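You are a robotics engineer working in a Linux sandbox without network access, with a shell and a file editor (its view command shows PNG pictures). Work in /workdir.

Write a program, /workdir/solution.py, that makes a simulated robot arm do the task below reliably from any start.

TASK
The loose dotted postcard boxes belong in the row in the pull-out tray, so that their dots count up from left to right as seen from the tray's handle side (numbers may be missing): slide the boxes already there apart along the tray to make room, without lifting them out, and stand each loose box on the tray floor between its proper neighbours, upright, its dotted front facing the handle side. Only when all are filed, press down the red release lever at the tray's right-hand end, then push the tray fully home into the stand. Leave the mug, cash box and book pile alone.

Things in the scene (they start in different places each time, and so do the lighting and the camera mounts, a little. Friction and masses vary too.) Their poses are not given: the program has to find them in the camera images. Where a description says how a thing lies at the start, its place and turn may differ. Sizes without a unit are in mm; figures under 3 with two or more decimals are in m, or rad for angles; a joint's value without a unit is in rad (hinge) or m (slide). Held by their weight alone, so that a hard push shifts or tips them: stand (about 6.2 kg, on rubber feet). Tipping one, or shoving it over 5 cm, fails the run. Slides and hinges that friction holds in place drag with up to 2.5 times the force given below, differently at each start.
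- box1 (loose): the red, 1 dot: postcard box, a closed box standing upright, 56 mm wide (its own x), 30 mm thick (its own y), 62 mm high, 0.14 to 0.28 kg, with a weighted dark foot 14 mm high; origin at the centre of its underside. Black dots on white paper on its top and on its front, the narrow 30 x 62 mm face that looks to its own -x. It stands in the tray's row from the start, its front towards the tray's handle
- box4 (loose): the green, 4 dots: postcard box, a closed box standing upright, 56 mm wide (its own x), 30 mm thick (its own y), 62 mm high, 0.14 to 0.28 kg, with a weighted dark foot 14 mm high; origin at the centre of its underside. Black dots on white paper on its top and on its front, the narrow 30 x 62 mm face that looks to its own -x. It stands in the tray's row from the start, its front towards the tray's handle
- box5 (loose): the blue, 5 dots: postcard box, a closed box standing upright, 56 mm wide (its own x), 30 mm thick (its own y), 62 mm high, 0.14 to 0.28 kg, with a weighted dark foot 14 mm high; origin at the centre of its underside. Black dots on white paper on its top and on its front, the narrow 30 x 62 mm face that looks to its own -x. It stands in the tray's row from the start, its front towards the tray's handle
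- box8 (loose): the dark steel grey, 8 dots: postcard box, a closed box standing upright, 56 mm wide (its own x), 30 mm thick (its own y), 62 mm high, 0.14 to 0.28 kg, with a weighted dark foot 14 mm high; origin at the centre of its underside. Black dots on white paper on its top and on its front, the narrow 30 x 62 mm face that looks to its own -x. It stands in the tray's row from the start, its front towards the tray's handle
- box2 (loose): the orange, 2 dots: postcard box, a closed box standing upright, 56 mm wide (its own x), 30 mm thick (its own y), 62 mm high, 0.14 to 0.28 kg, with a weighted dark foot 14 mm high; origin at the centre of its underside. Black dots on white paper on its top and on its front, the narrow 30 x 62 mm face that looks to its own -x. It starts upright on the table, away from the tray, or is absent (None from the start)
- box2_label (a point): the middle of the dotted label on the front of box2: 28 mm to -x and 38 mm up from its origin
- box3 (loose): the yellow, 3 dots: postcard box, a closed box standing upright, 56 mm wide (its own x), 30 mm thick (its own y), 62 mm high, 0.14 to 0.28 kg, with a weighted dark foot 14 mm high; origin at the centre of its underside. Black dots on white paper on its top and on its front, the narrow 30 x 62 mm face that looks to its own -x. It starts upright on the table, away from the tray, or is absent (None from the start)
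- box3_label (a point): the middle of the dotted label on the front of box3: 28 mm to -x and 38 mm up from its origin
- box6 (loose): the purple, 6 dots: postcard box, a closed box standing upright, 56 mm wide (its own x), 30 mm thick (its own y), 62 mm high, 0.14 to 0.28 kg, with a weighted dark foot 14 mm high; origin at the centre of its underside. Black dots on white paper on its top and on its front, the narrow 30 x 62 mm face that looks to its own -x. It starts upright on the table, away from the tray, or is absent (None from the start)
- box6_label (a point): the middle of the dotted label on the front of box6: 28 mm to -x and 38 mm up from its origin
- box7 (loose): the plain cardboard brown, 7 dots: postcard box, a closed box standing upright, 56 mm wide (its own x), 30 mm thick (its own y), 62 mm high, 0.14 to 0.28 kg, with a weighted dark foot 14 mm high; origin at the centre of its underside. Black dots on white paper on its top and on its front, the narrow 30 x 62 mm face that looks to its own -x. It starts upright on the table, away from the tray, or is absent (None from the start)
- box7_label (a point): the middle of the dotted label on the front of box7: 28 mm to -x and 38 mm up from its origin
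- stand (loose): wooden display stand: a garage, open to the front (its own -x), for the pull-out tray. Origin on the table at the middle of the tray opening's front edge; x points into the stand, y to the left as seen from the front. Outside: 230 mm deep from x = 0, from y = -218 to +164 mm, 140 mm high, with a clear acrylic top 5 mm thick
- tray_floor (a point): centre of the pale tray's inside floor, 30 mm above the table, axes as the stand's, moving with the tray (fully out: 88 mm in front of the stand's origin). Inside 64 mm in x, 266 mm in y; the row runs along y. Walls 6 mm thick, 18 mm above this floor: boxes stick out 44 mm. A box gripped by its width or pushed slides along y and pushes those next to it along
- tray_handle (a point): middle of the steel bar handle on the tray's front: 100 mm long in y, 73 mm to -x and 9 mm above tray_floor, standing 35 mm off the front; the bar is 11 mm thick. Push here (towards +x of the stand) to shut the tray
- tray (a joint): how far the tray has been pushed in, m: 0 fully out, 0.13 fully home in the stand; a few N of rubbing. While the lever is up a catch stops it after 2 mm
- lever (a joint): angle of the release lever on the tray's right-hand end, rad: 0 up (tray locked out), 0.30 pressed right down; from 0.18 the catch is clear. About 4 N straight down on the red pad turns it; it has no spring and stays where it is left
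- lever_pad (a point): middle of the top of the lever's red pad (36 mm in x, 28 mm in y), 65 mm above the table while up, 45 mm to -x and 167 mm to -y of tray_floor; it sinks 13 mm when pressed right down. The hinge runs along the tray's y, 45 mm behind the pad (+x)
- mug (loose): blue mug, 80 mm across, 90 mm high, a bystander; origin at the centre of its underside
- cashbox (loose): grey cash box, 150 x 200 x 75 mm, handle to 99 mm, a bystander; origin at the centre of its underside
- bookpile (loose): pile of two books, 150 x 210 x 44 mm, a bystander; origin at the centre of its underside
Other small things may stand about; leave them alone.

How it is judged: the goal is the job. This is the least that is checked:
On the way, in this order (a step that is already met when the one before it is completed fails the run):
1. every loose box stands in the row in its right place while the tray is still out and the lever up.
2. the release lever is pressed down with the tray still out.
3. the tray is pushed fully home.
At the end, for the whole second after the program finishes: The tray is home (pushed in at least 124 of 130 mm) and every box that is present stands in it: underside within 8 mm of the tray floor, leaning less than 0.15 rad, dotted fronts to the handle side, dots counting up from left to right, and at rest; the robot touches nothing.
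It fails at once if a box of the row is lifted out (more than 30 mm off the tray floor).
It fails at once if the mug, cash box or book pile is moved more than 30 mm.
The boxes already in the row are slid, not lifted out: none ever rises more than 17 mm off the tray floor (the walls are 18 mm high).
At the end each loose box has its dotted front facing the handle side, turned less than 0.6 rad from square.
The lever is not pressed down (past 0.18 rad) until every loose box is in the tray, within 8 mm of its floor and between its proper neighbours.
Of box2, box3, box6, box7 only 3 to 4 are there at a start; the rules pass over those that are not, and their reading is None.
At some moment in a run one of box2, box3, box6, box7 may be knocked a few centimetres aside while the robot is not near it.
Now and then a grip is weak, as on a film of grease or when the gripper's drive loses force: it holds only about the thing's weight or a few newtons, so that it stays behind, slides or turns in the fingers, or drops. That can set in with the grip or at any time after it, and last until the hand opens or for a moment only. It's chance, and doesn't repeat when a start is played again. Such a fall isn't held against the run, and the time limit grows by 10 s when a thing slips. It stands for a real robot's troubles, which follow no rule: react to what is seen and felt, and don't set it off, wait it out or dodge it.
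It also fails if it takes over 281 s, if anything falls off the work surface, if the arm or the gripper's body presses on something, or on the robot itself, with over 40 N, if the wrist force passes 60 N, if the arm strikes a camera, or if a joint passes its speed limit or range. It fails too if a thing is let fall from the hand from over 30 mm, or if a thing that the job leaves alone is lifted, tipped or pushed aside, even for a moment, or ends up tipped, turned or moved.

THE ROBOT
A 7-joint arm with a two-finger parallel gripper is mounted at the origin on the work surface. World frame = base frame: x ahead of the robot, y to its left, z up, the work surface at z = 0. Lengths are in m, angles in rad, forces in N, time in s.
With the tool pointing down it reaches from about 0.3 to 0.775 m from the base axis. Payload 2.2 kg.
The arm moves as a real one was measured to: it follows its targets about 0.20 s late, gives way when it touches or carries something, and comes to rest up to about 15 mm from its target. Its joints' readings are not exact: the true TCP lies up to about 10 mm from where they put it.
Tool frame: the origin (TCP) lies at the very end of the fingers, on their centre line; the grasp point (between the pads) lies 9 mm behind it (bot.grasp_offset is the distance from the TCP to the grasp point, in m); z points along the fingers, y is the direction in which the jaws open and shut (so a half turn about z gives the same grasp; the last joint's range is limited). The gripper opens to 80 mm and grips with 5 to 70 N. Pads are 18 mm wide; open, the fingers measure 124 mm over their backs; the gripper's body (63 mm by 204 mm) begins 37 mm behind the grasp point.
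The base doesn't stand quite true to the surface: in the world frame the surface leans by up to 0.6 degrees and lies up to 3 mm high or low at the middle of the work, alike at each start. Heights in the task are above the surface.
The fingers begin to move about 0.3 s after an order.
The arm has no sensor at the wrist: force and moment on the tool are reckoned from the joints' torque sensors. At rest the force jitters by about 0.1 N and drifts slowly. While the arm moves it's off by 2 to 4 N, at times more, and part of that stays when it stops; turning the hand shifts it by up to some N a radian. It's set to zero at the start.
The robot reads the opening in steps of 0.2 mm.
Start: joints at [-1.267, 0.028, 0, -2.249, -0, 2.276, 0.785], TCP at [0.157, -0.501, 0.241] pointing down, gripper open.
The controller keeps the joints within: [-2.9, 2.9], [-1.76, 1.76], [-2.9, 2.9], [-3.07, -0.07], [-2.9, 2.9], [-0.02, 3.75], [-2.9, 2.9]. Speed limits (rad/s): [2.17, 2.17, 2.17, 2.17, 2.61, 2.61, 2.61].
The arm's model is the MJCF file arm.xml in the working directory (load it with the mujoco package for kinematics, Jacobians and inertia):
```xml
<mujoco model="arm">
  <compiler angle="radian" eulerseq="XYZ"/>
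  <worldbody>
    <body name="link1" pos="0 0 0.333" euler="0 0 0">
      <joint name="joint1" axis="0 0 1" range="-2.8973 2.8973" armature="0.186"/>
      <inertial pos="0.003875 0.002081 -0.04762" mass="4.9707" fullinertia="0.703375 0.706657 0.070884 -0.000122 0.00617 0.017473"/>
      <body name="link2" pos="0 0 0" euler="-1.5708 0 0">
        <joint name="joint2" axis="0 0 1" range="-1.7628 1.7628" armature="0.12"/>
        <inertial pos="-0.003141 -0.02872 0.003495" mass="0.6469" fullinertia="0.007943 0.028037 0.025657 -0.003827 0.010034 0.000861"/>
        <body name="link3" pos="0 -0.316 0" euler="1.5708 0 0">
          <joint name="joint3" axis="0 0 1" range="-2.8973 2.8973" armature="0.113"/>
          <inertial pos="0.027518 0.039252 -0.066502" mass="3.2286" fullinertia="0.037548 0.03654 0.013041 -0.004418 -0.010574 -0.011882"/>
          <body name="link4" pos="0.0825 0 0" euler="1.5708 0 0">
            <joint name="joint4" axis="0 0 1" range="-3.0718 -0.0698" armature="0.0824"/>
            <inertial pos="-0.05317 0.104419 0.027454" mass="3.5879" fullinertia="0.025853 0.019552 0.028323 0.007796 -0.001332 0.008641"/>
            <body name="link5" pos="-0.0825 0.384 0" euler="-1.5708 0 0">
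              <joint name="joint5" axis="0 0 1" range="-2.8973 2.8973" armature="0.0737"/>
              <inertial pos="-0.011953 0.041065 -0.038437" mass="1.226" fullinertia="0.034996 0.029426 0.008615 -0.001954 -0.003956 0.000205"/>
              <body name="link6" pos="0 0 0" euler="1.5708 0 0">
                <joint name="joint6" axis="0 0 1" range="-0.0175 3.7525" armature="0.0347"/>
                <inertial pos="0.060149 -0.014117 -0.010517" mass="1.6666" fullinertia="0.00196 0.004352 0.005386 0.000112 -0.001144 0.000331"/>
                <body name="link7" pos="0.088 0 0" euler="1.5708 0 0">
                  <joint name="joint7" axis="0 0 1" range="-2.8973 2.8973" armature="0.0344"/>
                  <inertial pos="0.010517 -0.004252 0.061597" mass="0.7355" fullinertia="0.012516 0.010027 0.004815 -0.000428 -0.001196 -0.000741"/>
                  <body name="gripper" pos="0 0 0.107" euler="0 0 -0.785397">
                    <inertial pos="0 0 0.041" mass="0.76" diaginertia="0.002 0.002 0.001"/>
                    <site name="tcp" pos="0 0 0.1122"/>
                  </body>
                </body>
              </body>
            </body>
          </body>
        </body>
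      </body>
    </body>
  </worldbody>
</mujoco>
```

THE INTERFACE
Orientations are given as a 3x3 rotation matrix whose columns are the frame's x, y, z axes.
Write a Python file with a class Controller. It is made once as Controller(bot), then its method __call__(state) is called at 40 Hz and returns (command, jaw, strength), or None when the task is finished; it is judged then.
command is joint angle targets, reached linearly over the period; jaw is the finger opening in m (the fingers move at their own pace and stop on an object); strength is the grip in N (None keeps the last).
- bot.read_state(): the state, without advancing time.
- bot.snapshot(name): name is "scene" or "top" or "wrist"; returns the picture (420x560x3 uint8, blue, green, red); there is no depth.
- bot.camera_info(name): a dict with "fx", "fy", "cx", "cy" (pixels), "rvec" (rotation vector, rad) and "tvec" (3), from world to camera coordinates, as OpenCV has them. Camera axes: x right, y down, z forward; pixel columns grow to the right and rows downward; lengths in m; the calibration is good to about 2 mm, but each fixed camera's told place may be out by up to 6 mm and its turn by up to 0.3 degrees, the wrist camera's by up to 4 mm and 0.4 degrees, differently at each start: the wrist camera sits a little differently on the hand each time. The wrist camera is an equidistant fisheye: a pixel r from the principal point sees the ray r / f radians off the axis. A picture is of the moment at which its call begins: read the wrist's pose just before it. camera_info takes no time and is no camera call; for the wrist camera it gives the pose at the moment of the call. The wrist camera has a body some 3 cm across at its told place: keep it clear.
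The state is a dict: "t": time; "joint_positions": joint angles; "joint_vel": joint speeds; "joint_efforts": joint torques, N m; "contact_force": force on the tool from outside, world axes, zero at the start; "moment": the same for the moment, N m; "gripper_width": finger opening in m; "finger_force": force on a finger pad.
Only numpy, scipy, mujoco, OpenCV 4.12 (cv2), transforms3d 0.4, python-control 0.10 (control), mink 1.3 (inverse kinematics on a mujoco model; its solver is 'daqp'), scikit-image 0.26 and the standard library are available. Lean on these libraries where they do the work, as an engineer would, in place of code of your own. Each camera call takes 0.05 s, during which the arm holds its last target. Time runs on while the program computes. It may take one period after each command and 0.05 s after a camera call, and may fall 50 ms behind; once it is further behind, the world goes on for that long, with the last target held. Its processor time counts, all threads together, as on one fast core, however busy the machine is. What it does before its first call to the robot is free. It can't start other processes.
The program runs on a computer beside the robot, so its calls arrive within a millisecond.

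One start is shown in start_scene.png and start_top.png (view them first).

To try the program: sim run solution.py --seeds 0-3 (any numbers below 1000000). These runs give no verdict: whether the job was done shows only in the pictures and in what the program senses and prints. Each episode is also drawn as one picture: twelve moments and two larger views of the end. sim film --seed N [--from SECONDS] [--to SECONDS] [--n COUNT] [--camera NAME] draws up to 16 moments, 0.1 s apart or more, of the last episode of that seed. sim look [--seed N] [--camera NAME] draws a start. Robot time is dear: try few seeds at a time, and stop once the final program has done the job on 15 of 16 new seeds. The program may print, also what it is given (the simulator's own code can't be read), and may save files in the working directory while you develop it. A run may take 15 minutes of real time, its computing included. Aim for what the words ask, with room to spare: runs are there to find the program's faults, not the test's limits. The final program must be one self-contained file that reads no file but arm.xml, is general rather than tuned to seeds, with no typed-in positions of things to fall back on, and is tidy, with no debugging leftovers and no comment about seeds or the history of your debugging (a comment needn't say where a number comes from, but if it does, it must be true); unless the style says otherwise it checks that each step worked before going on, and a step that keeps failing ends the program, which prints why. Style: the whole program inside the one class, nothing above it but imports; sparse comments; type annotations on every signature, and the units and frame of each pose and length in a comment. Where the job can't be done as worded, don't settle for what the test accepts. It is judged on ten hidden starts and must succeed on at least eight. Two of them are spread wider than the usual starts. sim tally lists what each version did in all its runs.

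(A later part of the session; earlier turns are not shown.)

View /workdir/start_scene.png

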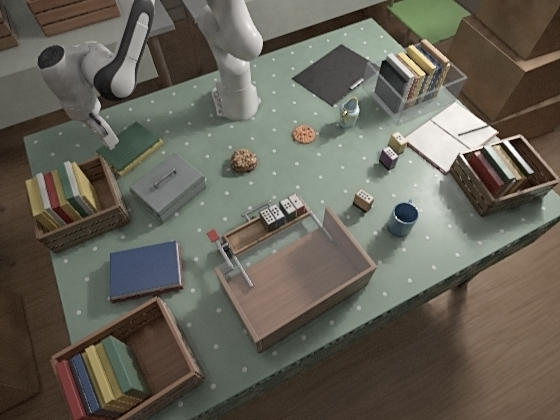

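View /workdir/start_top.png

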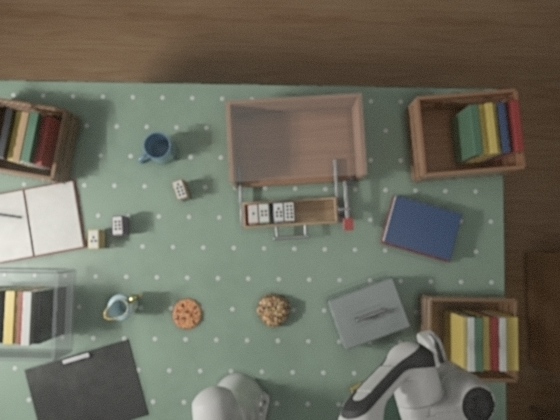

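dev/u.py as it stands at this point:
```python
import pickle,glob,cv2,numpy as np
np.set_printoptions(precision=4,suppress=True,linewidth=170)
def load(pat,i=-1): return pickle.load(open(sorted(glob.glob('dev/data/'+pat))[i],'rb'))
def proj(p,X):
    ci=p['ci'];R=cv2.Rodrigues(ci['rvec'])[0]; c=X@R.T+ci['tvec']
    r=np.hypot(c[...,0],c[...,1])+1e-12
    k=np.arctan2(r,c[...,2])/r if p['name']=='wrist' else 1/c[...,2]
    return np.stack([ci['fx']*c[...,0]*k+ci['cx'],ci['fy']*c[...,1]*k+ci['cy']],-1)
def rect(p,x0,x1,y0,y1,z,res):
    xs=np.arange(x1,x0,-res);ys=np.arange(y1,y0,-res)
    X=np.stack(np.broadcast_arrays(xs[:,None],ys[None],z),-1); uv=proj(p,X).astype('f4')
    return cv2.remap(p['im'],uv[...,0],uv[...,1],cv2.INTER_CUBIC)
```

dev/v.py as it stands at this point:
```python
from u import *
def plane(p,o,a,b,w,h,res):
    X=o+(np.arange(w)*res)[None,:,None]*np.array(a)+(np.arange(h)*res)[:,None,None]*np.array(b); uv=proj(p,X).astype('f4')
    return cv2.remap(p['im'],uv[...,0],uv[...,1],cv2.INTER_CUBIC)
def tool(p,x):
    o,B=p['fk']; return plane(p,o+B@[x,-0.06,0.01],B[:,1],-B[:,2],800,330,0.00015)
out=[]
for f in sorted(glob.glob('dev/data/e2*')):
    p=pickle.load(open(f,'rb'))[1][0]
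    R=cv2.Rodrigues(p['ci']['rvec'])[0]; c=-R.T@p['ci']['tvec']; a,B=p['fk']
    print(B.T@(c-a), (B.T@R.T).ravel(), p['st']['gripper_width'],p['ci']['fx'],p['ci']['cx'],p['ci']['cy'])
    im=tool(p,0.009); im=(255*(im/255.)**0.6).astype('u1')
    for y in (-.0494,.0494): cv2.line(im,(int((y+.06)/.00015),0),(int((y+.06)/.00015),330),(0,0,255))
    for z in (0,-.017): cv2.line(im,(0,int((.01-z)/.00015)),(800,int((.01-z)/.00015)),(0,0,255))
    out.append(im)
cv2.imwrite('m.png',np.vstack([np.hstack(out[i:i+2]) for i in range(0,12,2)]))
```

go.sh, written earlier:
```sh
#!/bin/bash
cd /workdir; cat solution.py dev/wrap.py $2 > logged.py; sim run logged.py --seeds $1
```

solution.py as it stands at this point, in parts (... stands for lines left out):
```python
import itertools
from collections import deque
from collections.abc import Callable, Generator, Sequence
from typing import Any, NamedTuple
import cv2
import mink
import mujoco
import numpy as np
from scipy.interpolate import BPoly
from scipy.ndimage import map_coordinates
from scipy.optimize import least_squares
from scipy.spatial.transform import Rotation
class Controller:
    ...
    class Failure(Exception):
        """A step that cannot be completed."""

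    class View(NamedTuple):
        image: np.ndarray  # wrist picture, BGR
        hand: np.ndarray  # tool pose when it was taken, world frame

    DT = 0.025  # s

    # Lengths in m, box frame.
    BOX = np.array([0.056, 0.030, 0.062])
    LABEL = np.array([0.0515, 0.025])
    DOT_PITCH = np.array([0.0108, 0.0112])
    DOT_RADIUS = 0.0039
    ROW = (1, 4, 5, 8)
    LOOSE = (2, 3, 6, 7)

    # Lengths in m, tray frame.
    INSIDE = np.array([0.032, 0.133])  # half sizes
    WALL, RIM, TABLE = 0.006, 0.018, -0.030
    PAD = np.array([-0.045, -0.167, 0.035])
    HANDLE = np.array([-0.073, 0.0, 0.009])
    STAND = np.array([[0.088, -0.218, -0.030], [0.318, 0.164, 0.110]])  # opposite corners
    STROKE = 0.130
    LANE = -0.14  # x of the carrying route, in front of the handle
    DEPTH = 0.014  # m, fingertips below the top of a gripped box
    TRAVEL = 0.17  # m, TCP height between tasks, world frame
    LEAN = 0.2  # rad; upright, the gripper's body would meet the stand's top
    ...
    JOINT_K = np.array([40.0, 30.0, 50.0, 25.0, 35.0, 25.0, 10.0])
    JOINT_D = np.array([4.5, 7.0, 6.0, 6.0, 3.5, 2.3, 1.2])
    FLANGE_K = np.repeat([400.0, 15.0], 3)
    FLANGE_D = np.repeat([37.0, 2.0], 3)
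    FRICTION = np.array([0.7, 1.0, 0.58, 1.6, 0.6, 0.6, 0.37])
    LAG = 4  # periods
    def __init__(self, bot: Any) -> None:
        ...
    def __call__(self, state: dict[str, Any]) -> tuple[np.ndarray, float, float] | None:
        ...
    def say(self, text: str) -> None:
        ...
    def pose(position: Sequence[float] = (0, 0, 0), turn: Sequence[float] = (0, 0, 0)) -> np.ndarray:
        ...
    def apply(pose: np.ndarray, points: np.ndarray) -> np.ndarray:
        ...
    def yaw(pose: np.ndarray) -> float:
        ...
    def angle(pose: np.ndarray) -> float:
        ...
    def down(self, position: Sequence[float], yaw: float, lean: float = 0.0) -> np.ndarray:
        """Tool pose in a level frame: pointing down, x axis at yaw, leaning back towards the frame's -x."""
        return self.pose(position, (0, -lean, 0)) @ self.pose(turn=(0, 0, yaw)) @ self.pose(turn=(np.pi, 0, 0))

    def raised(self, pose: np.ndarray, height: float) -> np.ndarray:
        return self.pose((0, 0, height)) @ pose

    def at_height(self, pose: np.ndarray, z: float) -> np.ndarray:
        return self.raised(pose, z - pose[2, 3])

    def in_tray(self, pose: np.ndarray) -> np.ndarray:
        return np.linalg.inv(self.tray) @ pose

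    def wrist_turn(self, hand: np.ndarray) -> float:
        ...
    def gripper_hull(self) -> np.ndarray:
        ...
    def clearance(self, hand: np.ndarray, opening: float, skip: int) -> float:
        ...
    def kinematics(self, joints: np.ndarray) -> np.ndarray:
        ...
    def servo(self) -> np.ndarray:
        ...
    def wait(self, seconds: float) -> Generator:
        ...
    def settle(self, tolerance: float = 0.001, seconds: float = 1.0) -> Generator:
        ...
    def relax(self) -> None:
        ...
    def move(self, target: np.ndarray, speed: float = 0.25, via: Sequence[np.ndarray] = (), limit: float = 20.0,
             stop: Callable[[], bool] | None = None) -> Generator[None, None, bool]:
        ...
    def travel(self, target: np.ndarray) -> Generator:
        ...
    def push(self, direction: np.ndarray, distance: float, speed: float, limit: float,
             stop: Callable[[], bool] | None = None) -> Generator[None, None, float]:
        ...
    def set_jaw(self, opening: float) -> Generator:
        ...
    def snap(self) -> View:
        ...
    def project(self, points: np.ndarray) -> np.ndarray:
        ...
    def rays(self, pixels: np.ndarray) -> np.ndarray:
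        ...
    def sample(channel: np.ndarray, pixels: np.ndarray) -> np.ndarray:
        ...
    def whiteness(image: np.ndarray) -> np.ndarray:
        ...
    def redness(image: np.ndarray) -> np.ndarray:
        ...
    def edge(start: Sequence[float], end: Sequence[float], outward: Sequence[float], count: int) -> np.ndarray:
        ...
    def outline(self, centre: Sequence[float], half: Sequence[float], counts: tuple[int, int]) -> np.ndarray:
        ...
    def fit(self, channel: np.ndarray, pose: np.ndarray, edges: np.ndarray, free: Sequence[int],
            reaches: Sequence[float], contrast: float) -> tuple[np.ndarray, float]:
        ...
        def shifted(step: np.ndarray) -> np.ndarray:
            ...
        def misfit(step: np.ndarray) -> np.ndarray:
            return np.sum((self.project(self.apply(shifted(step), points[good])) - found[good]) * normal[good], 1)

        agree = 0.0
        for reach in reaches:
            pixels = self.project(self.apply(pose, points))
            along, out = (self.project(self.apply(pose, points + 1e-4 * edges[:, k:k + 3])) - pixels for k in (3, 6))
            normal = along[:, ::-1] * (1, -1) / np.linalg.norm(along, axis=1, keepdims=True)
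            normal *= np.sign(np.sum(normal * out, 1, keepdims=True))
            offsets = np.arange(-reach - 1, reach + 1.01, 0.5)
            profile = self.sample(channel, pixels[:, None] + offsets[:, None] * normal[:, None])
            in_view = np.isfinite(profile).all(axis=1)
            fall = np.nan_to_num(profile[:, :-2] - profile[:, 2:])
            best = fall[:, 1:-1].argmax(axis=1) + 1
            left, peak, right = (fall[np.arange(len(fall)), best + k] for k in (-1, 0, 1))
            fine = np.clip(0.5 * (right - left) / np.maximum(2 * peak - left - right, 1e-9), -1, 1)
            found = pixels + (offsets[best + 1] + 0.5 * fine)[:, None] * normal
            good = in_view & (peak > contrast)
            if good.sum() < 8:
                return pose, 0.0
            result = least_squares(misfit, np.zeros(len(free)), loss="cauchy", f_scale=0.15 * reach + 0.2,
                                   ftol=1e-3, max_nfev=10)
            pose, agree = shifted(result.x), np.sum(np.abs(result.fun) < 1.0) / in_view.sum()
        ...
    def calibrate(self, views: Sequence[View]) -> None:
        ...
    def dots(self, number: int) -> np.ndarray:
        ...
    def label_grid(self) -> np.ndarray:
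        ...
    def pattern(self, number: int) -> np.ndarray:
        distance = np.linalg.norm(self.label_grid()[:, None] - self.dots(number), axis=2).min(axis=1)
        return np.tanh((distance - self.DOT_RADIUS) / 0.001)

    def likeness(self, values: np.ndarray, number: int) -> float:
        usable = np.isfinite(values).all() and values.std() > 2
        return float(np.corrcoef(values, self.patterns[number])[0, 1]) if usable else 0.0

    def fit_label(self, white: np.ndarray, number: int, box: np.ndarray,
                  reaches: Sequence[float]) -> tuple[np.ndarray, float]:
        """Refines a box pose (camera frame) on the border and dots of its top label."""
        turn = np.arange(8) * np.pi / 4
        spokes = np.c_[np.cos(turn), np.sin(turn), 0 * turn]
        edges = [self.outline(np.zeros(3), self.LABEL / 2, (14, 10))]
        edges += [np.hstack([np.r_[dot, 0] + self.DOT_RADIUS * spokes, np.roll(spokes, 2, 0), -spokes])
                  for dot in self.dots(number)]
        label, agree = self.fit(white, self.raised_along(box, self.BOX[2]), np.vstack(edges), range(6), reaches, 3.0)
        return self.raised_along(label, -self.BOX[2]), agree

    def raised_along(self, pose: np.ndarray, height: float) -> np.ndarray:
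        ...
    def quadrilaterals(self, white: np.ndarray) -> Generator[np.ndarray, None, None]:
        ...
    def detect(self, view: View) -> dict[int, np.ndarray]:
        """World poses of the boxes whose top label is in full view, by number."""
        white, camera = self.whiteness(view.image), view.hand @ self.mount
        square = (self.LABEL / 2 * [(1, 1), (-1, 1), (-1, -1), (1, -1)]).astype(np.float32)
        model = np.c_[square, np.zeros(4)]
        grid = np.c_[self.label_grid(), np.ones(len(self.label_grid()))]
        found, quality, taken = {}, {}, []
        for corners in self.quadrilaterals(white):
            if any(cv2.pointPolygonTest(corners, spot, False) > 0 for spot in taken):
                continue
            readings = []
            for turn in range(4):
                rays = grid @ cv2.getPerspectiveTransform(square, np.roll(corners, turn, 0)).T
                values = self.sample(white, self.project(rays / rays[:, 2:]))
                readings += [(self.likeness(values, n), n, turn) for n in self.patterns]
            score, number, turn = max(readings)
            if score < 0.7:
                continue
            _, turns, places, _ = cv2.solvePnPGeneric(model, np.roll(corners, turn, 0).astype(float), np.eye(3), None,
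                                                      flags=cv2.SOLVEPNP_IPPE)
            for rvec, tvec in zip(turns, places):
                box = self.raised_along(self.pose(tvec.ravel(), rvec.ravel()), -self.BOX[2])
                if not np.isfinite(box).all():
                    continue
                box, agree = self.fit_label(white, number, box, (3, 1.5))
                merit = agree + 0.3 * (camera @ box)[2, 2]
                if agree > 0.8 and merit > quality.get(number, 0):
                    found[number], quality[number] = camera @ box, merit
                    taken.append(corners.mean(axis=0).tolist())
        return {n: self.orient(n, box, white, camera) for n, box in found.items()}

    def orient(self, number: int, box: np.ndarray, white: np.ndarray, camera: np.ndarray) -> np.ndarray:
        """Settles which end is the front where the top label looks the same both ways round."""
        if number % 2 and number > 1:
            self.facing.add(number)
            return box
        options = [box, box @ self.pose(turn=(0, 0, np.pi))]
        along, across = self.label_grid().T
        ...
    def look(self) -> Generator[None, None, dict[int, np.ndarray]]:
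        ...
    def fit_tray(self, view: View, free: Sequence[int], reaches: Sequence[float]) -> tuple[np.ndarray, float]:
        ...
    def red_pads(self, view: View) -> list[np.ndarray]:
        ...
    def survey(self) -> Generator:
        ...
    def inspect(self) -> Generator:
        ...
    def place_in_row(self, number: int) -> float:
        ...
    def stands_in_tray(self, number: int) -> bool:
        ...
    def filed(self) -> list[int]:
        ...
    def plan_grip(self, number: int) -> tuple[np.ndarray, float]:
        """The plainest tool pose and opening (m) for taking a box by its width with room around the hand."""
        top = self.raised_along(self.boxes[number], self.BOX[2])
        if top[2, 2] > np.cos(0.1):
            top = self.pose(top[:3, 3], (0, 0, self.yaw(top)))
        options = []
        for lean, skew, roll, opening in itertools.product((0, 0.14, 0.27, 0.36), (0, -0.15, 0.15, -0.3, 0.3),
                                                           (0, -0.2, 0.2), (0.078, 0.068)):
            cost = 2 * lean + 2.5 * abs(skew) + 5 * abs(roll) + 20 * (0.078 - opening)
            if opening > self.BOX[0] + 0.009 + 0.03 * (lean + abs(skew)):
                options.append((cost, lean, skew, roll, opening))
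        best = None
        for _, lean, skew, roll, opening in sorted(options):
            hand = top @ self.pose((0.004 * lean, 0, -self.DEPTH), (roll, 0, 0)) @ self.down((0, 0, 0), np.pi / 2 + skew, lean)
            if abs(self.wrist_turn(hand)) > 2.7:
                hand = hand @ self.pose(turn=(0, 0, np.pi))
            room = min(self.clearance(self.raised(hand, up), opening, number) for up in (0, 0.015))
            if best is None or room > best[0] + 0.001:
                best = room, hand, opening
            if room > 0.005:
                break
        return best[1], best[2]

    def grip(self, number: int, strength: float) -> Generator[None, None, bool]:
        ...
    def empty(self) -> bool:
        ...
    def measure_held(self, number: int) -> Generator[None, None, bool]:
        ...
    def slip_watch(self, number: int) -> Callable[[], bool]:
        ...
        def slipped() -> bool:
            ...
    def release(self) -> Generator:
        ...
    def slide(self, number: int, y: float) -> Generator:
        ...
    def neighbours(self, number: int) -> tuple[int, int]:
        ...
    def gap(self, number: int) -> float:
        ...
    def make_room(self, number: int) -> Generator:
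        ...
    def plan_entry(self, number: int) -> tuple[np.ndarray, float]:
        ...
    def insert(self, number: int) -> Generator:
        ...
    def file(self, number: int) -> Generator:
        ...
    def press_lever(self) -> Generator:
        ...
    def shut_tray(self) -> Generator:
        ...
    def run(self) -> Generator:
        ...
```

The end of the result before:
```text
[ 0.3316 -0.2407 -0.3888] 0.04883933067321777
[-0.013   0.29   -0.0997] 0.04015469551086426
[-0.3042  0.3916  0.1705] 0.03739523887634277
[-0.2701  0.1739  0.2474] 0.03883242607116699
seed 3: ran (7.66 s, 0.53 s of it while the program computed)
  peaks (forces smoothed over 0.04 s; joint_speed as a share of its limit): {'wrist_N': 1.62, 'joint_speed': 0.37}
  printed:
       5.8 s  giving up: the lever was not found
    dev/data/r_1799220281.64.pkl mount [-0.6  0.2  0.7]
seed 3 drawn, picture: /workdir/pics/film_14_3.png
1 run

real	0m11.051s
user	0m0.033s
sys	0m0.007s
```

```bash
cd /workdir; cat >> dev/u.py <<'E'
import sys; sys.path.insert(0,'/workdir')
from scipy.spatial.transform import Rotation as Ro
def run(key=-1):
    from solution import Controller as C
    f=sorted(glob.glob('dev/data/r_*'))[key] if isinstance(key,int) else glob.glob(f'dev/data/r_*{key}*')[0]
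    D=pickle.load(open(f,'rb'))
    class Bot:
        def read_state(s): return D['st0']
        def camera_info(s,n): return D['info']
    c=C(Bot()); c.mount=D['mount']; c.tray=D['tray']
    return c,D,[c.View(p['im'],p['hand']) for p in D['pics']]
def sheet(ims,cols=3,name='m.png',scale=1):
    ims=list(ims)+[ims[0]*0]*(-len(ims)%cols)
    im=np.vstack([np.hstack(ims[i:i+cols]) for i in range(0,len(ims),cols)])
    cv2.imwrite(name,cv2.resize(im,None,fx=scale,fy=scale,interpolation=cv2.INTER_AREA))
def eul(T): return np.r_[T[:3,3]*1e3,Ro.from_matrix(T[:3,:3]).as_euler('xyz')]
E
cat > dev/v.py <<'E'
from u import *
c,D,V=run()
for v in V:
    print(c.red_pads(v),{n:eul(b) for n,b in c.detect(v).items()})
sheet([v.image for v in V]+[cv2.cvtColor(np.clip(c.redness(v.image)*400+100,0,255).astype('u1'),8) for v in V[:2]])
E
python dev/v.py
```

View /workdir/m.png

```text
[array([-0.01  , -0.1874])] {8: array([587.2548, -95.3898,  36.6983,   0.0392,   0.0607,   0.0461]), 4: array([586.5256, -14.9766,  34.098 ,   0.0797,   0.0446,   0.0577]), 5: array([587.1939, -63.8865,  34.9987,   0.0501,   0.0546,   0.0533]), 1: array([583.6916,  12.8803,  37.0477,   0.0761,   0.0594,   0.0701])}
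[array([-0.0089, -0.1821])] {8: array([593.708 , -99.2273,  31.9531,  -0.0706,   0.0153,   0.0171]), 5: array([589.195 , -66.6023,  34.6963,  -0.0545,   0.0678,   0.0072]), 1: array([615.8193,  12.0979,  43.0454,  -0.0506,  -0.43  ,   0.0379]), 3: array([463.1979, 216.3594,   2.4833,   0.1654,  -0.145 ,   0.2351]), 4: array([586.9037, -20.1833,  36.2043,  -0.0657,   0.0821,   0.0169]), 2: array([568.0684, 228.2871,  -0.8   ,   0.1169,  -0.0714,  -0.1947]), 6: array([608.5262, 315.567 ,  -2.205 ,   0.0124,  -0.0174,  -0.4107])}
[array([-0.0169,  0.0721])] {4: array([592.6949, -19.0771,  31.8383,  -0.0635,   0.0123,   0.0041]), 1: array([592.8934,  13.0734,  30.6148,  -0.0326,   0.0037,   0.0112]), 2: array([555.1536, 225.4861,  10.0961,   0.0072,   0.1049,  -0.1866]), 6: array([606.5621, 320.4369,   4.1303,   0.0647,   0.04  ,  -0.3891]), 3: array([469.946 , 205.4871,   7.1252,  -0.0959,  -0.1828,   0.2936])}
[] {2: array([555.4602, 230.4822,   9.8768,   0.0006,   0.0439,  -0.2028]), 6: array([600.566 , 322.1023,  10.1001,   0.0151,   0.0386,  -0.4033]), 3: array([448.7247, 197.7463,  11.8002,  -0.28  ,   0.1538,   0.1761])}
```

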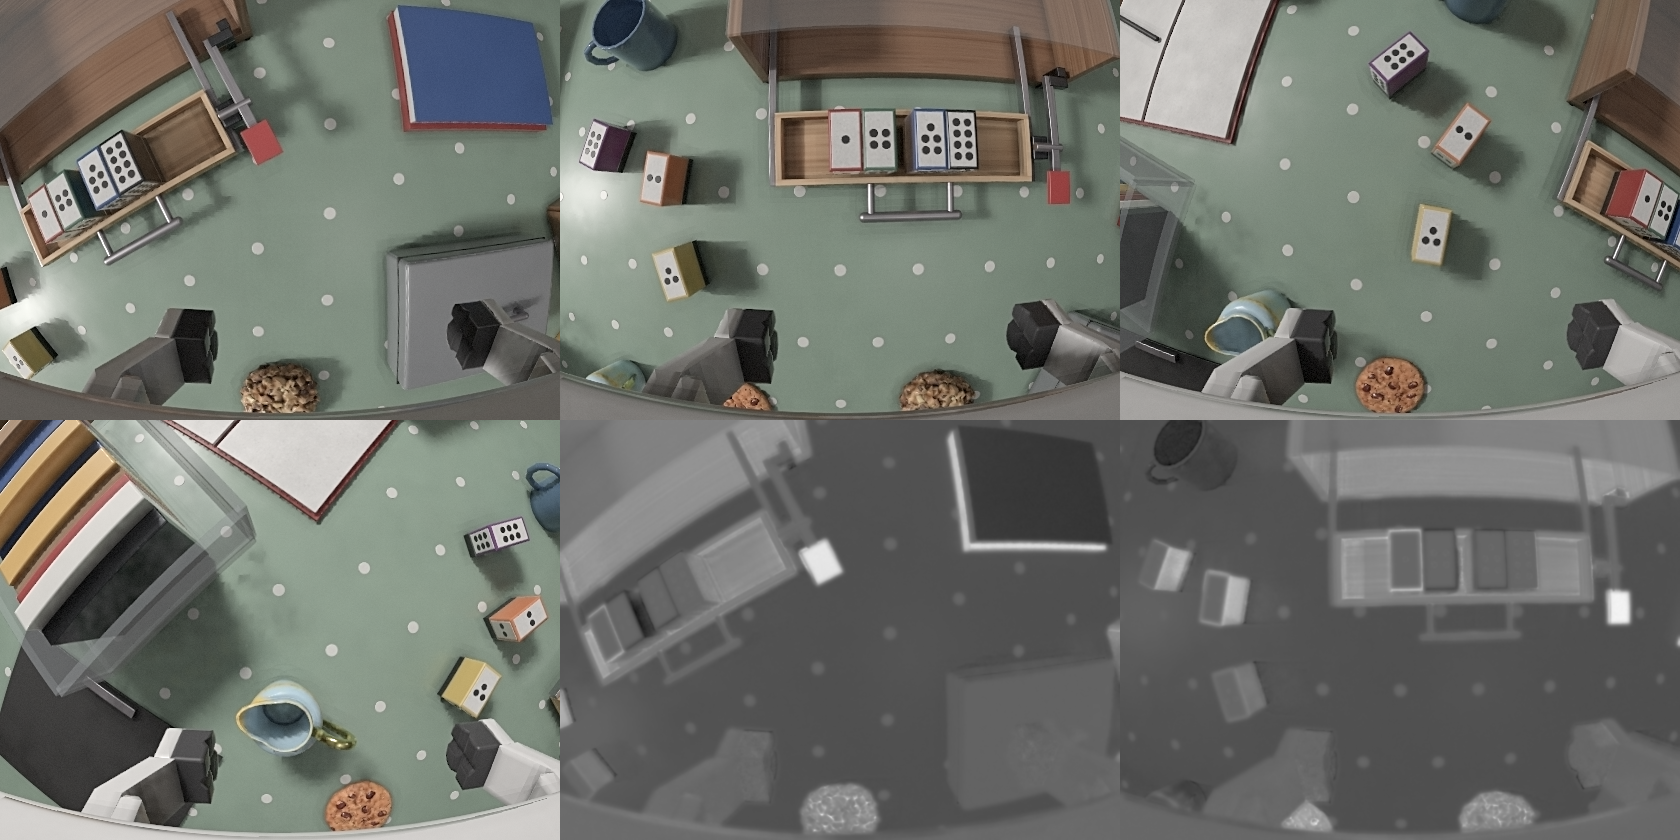

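```bash
cd /workdir; cat > dev/ba.py <<'E'
from u import *
from scipy.optimize import least_squares
c,D,V=run()
log,pics=load('e1*')
V+=[c.View(p['im'],c.kinematics(p['st']['joint_positions'])) for p in pics if p['name']=='wrist'][1:8]
obs=[];init={}
def model(n,g):
    c.LABEL=g[:2]*1e-3;c.DOT_PITCH=g[2:4]*1e-3
    turn=np.arange(8)*np.pi/4; sp=np.c_[np.cos(turn),np.sin(turn),0*turn]
    return np.vstack([c.outline(np.zeros(3),c.LABEL/2,(14,10))]+[np.hstack([np.r_[d,0]+g[4]*1e-3*sp,np.roll(sp,2,0),-sp]) for d in c.dots(n)])
g0=np.array([51.5,25,10.8,11.2,3.9,0])
for i,v in enumerate(V):
    w=c.whiteness(v.image);cam=v.hand@c.mount
    for n,b in c.detect(v).items():
        if b[2,2]<0.9: continue
        T=np.linalg.inv(cam)@c.raised_along(b,.062);E=model(n,g0);px=c.project(c.apply(T,E[:,:3]))
        al,out=(c.project(c.apply(T,E[:,:3]+1e-4*E[:,k:k+3]))-px for k in (3,6));N=al[:,::-1]*(1,-1)/np.linalg.norm(al,axis=1,keepdims=True);N*=np.sign(np.sum(N*out,1,keepdims=True))
        o=np.arange(-2.5,2.51,.1);P=c.sample(w,px[:,None]+o[:,None]*N[:,None]);f=np.nan_to_num(P[:,:-10]-P[:,10:]);f=np.maximum(f-0.6*f.max(1,keepdims=True),0)+1e-9
        F=px+((f*o[5:-5]).sum(1)/f.sum(1))[:,None]*N
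        obs.append((i,n,F,N));t=c.raised_along(b,.062);init[n]=np.r_[t[:3,3],c.yaw(t)]
ns=sorted(init)
def res(x,pr=True):
    g=x[:6];B=x[6:34].reshape(7,4);C=x[34:-6].reshape(-1,6);M=x[-6:];r=[];E={n:model(n,g)[:,:3] for n in ns}
    for i,n,F,N in obs:
        b=B[ns.index(n)];T=np.linalg.inv(V[i].hand@c.pose(C[i,:3],C[i,3:])@c.pose(M[:3],M[3:])@c.mount)@c.pose(b[:3],(0,0,b[3]))
        r.append(np.sum((c.project(c.apply(T,E[n]))-F)*N,1)+g[5])
    return np.concatenate(r+[(C/np.repeat([.0007,.003],3)).ravel(),M/np.repeat([.0005,.01],3)])
x=np.r_[g0,np.concatenate([init[n] for n in ns]),np.zeros(6*len(V)+6)]
r=least_squares(res,x,loss='soft_l1',f_scale=0.5,x_scale='jac',max_nfev=20);x=r.x
print(x[:6],np.median(np.abs(r.fun)));print(x[6:34].reshape(7,4));print(x[34:].reshape(-1,6)*1e3)
E
python dev/ba.py
```

```text
[50.734  25.3445 10.6796 11.1665  4.1112  0.3244] 0.14479836680838198
[[ 0.5907  0.0141  0.0933  0.0221]
 [ 0.5622  0.2217  0.0617 -0.189 ]
 [ 0.4559  0.2061  0.0609  0.2697]
 [ 0.5914 -0.0168  0.0934  0.022 ]
 [ 0.5924 -0.0641  0.0941  0.022 ]
 [ 0.6073  0.3148  0.0617 -0.408 ]
 [ 0.593  -0.0949  0.0944  0.021 ]]
[[-0.0729 -0.4864 -0.1193  0.9499  0.3114  2.4827]
 [-0.5386  0.6196 -0.4517  0.6134  1.237   1.3027]
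 [-0.1302 -0.1057  0.1184 -3.963  -3.7179  0.2888]
 [-0.314   0.0914 -0.1826 -2.0505 -7.6458 -0.7829]
 [-0.2661 -1.3833 -0.1252  1.9926 -1.0325 -0.923 ]
 [-0.      0.     -0.     -0.     -0.      0.    ]
 [-0.0673  0.3358 -0.3875  0.4763 10.2736  0.4759]
 [ 1.8887 -0.4137  0.3181 -7.7938 -0.1212 -0.9127]
 [-0.075   0.2831 -0.2126 -2.4348 -1.1008 -1.1423]
 [ 1.0474 -0.0233  0.2607  2.2925  1.1328 -0.0682]
 [ 0.1831  1.4773  0.8901  2.2363  1.0692  0.4843]
 [-0.1344  0.0991 -0.1316  1.8526 -2.5036  3.0182]]
```

```bash
cd /workdir; python - <<'E'
s=open('solution.py').read()
s=s.replace("[0.0515, 0.025]","[0.0507, 0.0253]").replace("[0.0108, 0.0112]","[0.0107, 0.01115]").replace("DOT_RADIUS = 0.0039","DOT_RADIUS = 0.0041")
s=s.replace("(offsets[best + 1] + 0.5 * fine)","(offsets[best + 1] + 0.5 * fine - self.BLOOM)")
s=s.replace("    DT = 0.025  # s\n","    DT = 0.025  # s\n    BLOOM = 0.3  # pixels by which bright areas spread in a picture\n")
open('solution.py','w').write(s)
E
cat > dev/v.py <<'E'
from u import *
c,D,V=run()
log,pics=load('e1*')
V+=[c.View(p['im'],c.kinematics(p['st']['joint_positions'])) for p in pics if p['name']=='wrist'][1:8]
for i,v in enumerate(V):
    for n,b in sorted(c.detect(v).items()):
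        t=c.raised_along(b,.062);print(i,n,eul(t),round(np.linalg.norm(t[:3,3]-(v.hand@c.mount)[:3,3]),2))
E
python dev/v.py
```

```text
0 1 [588.8331  11.5998  94.6169   0.0373   0.0198   0.0478] 0.4
0 4 [590.5334 -17.7414  92.6415   0.0334   0.0106   0.0351] 0.38
0 5 [591.793  -65.0472  93.2075  -0.002    0.0118   0.0339] 0.36
0 8 [592.2829 -96.143   94.6586  -0.007    0.0157   0.0284] 0.35
1 1 [591.8341  14.1698  92.4206   0.0773  -0.0182   0.0268] 0.32
1 2 [562.3145 221.5946  61.3561   0.038   -0.0728  -0.1901] 0.4
1 3 [456.7701 204.7915  61.9737   0.1001  -0.1232   0.2527] 0.4
1 4 [589.0734 -12.9222 116.7189  -0.0734   0.2551  -0.003 ] 0.3
1 5 [593.7146 -63.8896  93.9319   0.0202   0.0015   0.023 ] 0.33
1 6 [607.1076 314.7129  60.4602  -0.0286  -0.0106  -0.4041] 0.46
1 8 [594.6652 -95.1584  93.0023   0.0096  -0.0226   0.0314] 0.34
2 1 [594.3546  12.2011  88.7739   0.0147  -0.0335   0.0341] 0.41
2 2 [563.9075 222.991   61.1177   0.0234  -0.0023  -0.1836] 0.36
2 3 [457.0632 206.6604  56.8798  -0.071   -0.0005   0.2734] 0.35
2 4 [594.0903 -16.7467  91.7348  -0.0251  -0.0093   0.0215] 0.43
2 6 [608.7295 316.5505  62.1139   0.0053  -0.011   -0.406 ] 0.37
3 2 [564.2557 224.4596  62.0927   0.0285   0.0119  -0.1898] 0.45
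3 3 [456.6732 212.408   64.5252  -0.2153   0.0979   0.2139] 0.41
3 6 [612.2645 316.5573  59.2939   0.0191  -0.0038  -0.4042] 0.45
4 3 [456.844  203.3197  61.15     0.0129  -0.0184   0.2707] 0.37
6 1 [590.5754  14.0448  91.1616   0.0039  -0.0157   0.0253] 0.19
6 4 [591.0866 -16.9173  92.384   -0.0071  -0.0097   0.0254] 0.19
6 5 [591.7233 -63.9708  94.2584  -0.0221   0.0012   0.0233] 0.2
6 8 [592.6189 -94.7924  94.5071  -0.0219  -0.0043   0.0235] 0.21
7 1 [590.7775  15.9167  93.4563  -0.0088  -0.0329   0.0243] 0.18
7 3 [457.6007 203.5812  64.0274   0.0048  -0.0328   0.2646] 0.31
7 4 [591.6633 -15.0617  93.5461   0.002   -0.0293   0.0252] 0.17
8 2 [563.4042 222.1426  61.0363   0.0083  -0.0047  -0.1877] 0.29
8 3 [456.7848 206.5137  60.0185  -0.003   -0.0328   0.2788] 0.3
9 2 [562.6465 221.3545  62.535    0.005   -0.0059  -0.1842] 0.26
9 3 [456.4452 205.1337  60.3469   0.0062  -0.0292   0.277 ] 0.26
9 6 [607.7887 314.3877  62.0046  -0.0014  -0.014   -0.407 ] 0.26
10 2 [560.9595 221.9421  62.6699  -0.003   -0.0045  -0.1902] 0.19
10 6 [605.6527 315.1534  62.9388   0.004   -0.0137  -0.4051] 0.18
```

```bash
cd /workdir; python - <<'E'
s=open('solution.py').read()
s=s.replace("np.sum(np.abs(result.fun) < 1.0) / in_view.sum()","np.exp(-result.fun ** 2).sum() / in_view.sum()")
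s=s.replace("""box: np.ndarray,
                  reaches: Sequence[float]) -> tuple""","""box: np.ndarray, reaches: Sequence[float],
                  free: Sequence[int] = range(6)) -> tuple""")
s=s.replace("np.vstack(edges), range(6), reaches, 3.0)","np.vstack(edges), free, reaches, 3.0)")
a=s.index("            for rvec, tvec in zip(turns, places):");b=s.index("        return {n: self.orient")
s=s[:a]+'''            labels = [self.pose(tvec.ravel(), rvec.ravel()) for rvec, tvec in zip(turns, places)]
            if not labels or not np.isfinite(labels).all():
                continue
            # An upright box is preferred wherever it explains the picture about as well as a leaning one.
            level = np.linalg.inv(camera) @ self.levelled(camera @ labels[0])
            for label, free, bonus in [(level, (0, 1, 2, 5), 0.015)] + [(label, range(6), 0) for label in labels]:
                box, agree = self.fit_label(white, number, self.raised_along(label, -self.BOX[2]), (4, 2, 1.5), free)
                if agree > 0.75 and agree + bonus > quality.get(number, 0):
                    found[number], quality[number] = camera @ box, agree + bonus
                    taken.append(corners.mean(axis=0).tolist())
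'''+s[b:]
s=s.replace('''    def at_height(''','''    def levelled(self, pose: np.ndarray) -> np.ndarray:
        return self.pose(pose[:3, 3], (0, 0, self.yaw(pose)))

    def at_height(''')
s=s.replace("top = self.pose(top[:3, 3], (0, 0, self.yaw(top)))","top = self.levelled(top)")
open('solution.py','w').write(s)
E
python dev/v.py | head -22; time ./go.sh 3
```

```text
0 1 [589.2144  12.3954  93.1914   0.       0.       0.0276] 0.4
0 4 [590.6708 -17.5596  92.2374   0.       0.       0.0266] 0.39
0 5 [592.1352 -64.4915  92.0749   0.       0.       0.0313] 0.36
0 8 [592.7332 -95.5607  93.1649   0.       0.       0.0241] 0.35
1 1 [591.7714  14.2099  92.9509   0.       0.       0.0242] 0.32
1 2 [562.3193 221.6126  61.3024   0.0371  -0.0712  -0.19  ] 0.4
1 3 [456.5096 205.3801  60.9275   0.0908  -0.1148   0.2568] 0.4
1 4 [592.487  -16.4491  93.8753   0.       0.       0.0259] 0.32
1 5 [593.8188 -64.0773  93.2146   0.       0.       0.0246] 0.33
1 6 [607.475  316.2367  58.7627   0.       0.      -0.399 ] 0.46
1 8 [594.5735 -94.9037  93.7104   0.       0.       0.0246] 0.34
2 1 [593.64    13.7619  90.8502   0.0298  -0.0204   0.0289] 0.41
2 2 [563.893  223.0253  61.156    0.       0.      -0.1833] 0.36
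2 3 [457.1049 206.6856  57.2412   0.       0.       0.273 ] 0.35
2 4 [593.3454 -14.94    93.8797   0.       0.       0.0184] 0.43
2 6 [608.408  316.3794  63.001    0.       0.      -0.4031] 0.37
3 2 [566.5842 222.4327  58.4798   0.       0.      -0.188 ] 0.46
3 3 [456.7375 212.2743  64.3243  -0.2136   0.0953   0.2149] 0.41
3 6 [611.7386 316.7659  59.9709   0.       0.      -0.4058] 0.45
4 3 [456.9136 203.1607  61.3542   0.       0.       0.2845] 0.37
6 1 [590.0148  13.9287  92.2913  -0.       0.       0.0266] 0.19
6 4 [591.0891 -16.916   92.3795  -0.0092  -0.0094   0.025 ] 0.19
seed 3: stopped at 117.54 s: the program stopped with an error, or used up its computing time (117.54 s, 4.94 s of it while the program computed)
  peaks (forces smoothed over 0.04 s; joint_speed as a share of its limit): {'wrist_N': 19.42, 'joint_speed': 0.52}
  printed:
    Traceback (most recent call last):
      File "/workdir/logged.py", line 827, in __call__
        _pk.dump(dict(log=s.log,pics=s.pics,said=s.said,info=s.info,st0=s.st0,mount=s.mount,tray=s.tray),open(name,'wb')); print(name,'mount',np.round(1e3*(s.mount-s.m0)[:3,3],1))
        ~~~~~~~~^^^^^^^^^^^^^^^^^^^^^^^^^^^^^^^^^^^^^^^^^^^^^^^^^^^^^^^^^^^^^^^^^^^^^^^^^^^^^^^^^^^^^^^^^^^^^^^^^^^^^^^^^
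    OSError: [Errno 27] File too large
       8.9 s  loose boxes: [2, 3, 6]
       8.9 s  sliding box 4 by -100 mm
      17.1 s  box 4 slipped or stuck after 99 mm
      20.1 s  filing box 2
      34.5 s  filing box 3
      48.8 s  sliding box 1 by +43 mm
      57.4 s  filing box 2
      70.2 s  filing box 2
      83.8 s  sliding box 5 by +78 mm
      94.8 s  filing box 6
     111.6 s  pressing the lever
     114.9 s  gone 0.011440862319959014
     117.5 s  gone 0.011740358805096884
     117.5 s  giving up: the lever would not go down
seed 3 drawn, picture: /workdir/pics/film_15_3.png
1 run

real	2m50.685s
user	0m0.025s
sys	0m0.019s
```

View /workdir/pics/film_15_3.png

```bash
cd /workdir; ls -la dev/data/r_*; sim film --seed 3 --from 12 --to 57 --n 16 --camera wrist
```

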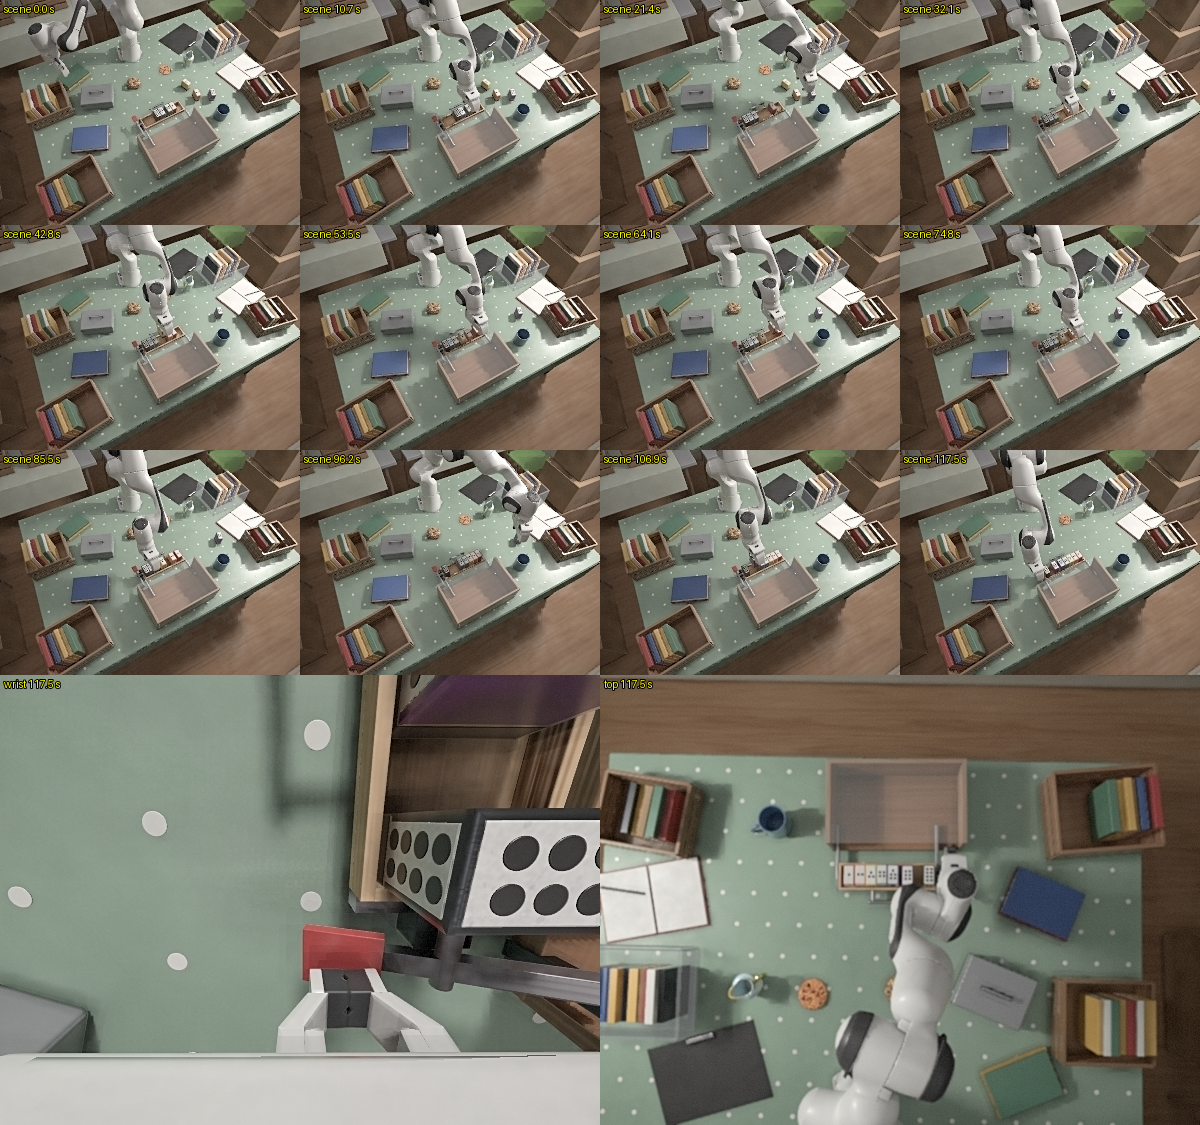

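```text
-rw-r--r-- 1 agent agent  3057772 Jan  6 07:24 dev/data/r_1799220281.64.pkl
-rw-r--r-- 1 agent agent 67108864 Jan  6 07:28 dev/data/r_1799220513.88.pkl
picture: /workdir/pics/part_0_3.png
```

View /workdir/pics/part_0_3.png

```bash
cd /workdir; rm dev/data/r_1799220513.88.pkl; sim film --seed 3 --from 112.5 --to 117.5 --n 12 --camera wrist
```

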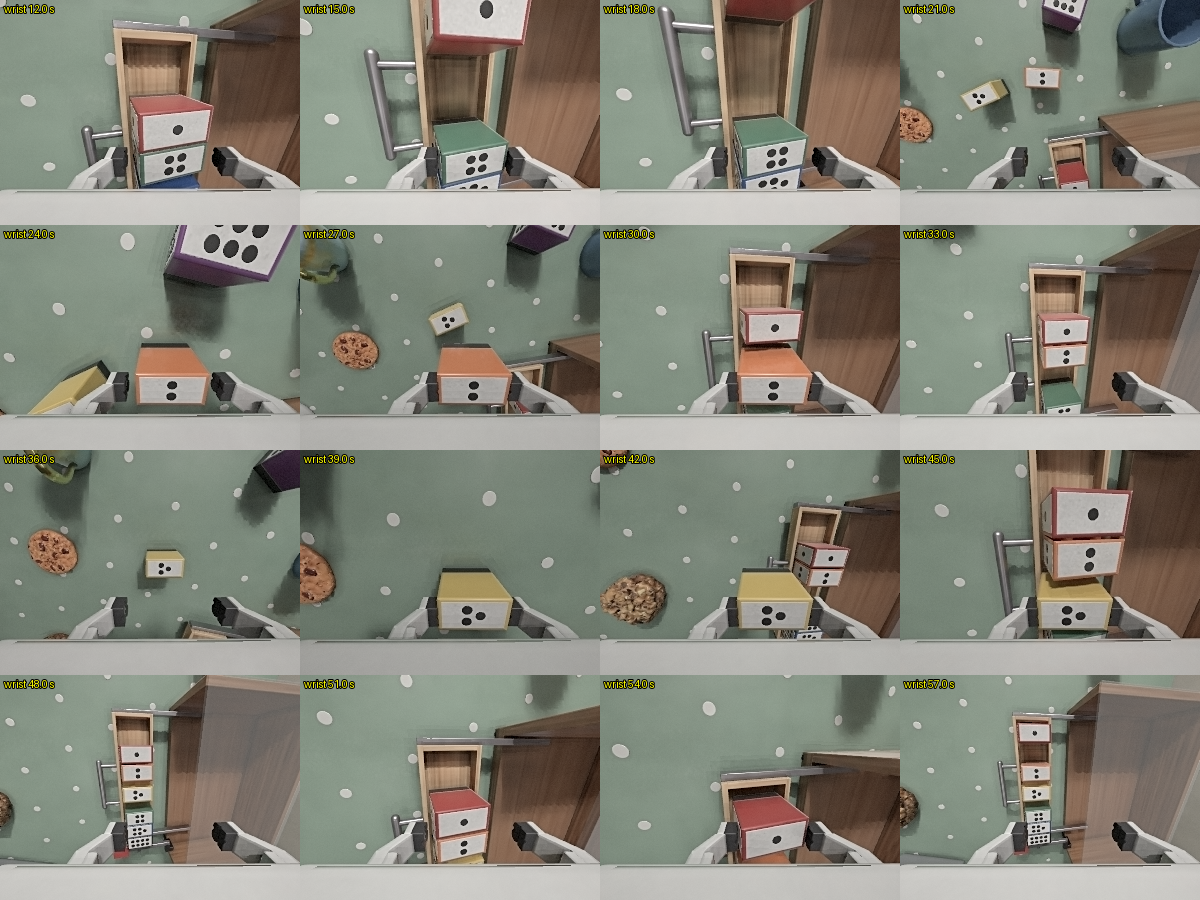

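```text
picture: /workdir/pics/part_1_3.png
```

View /workdir/pics/part_1_3.png

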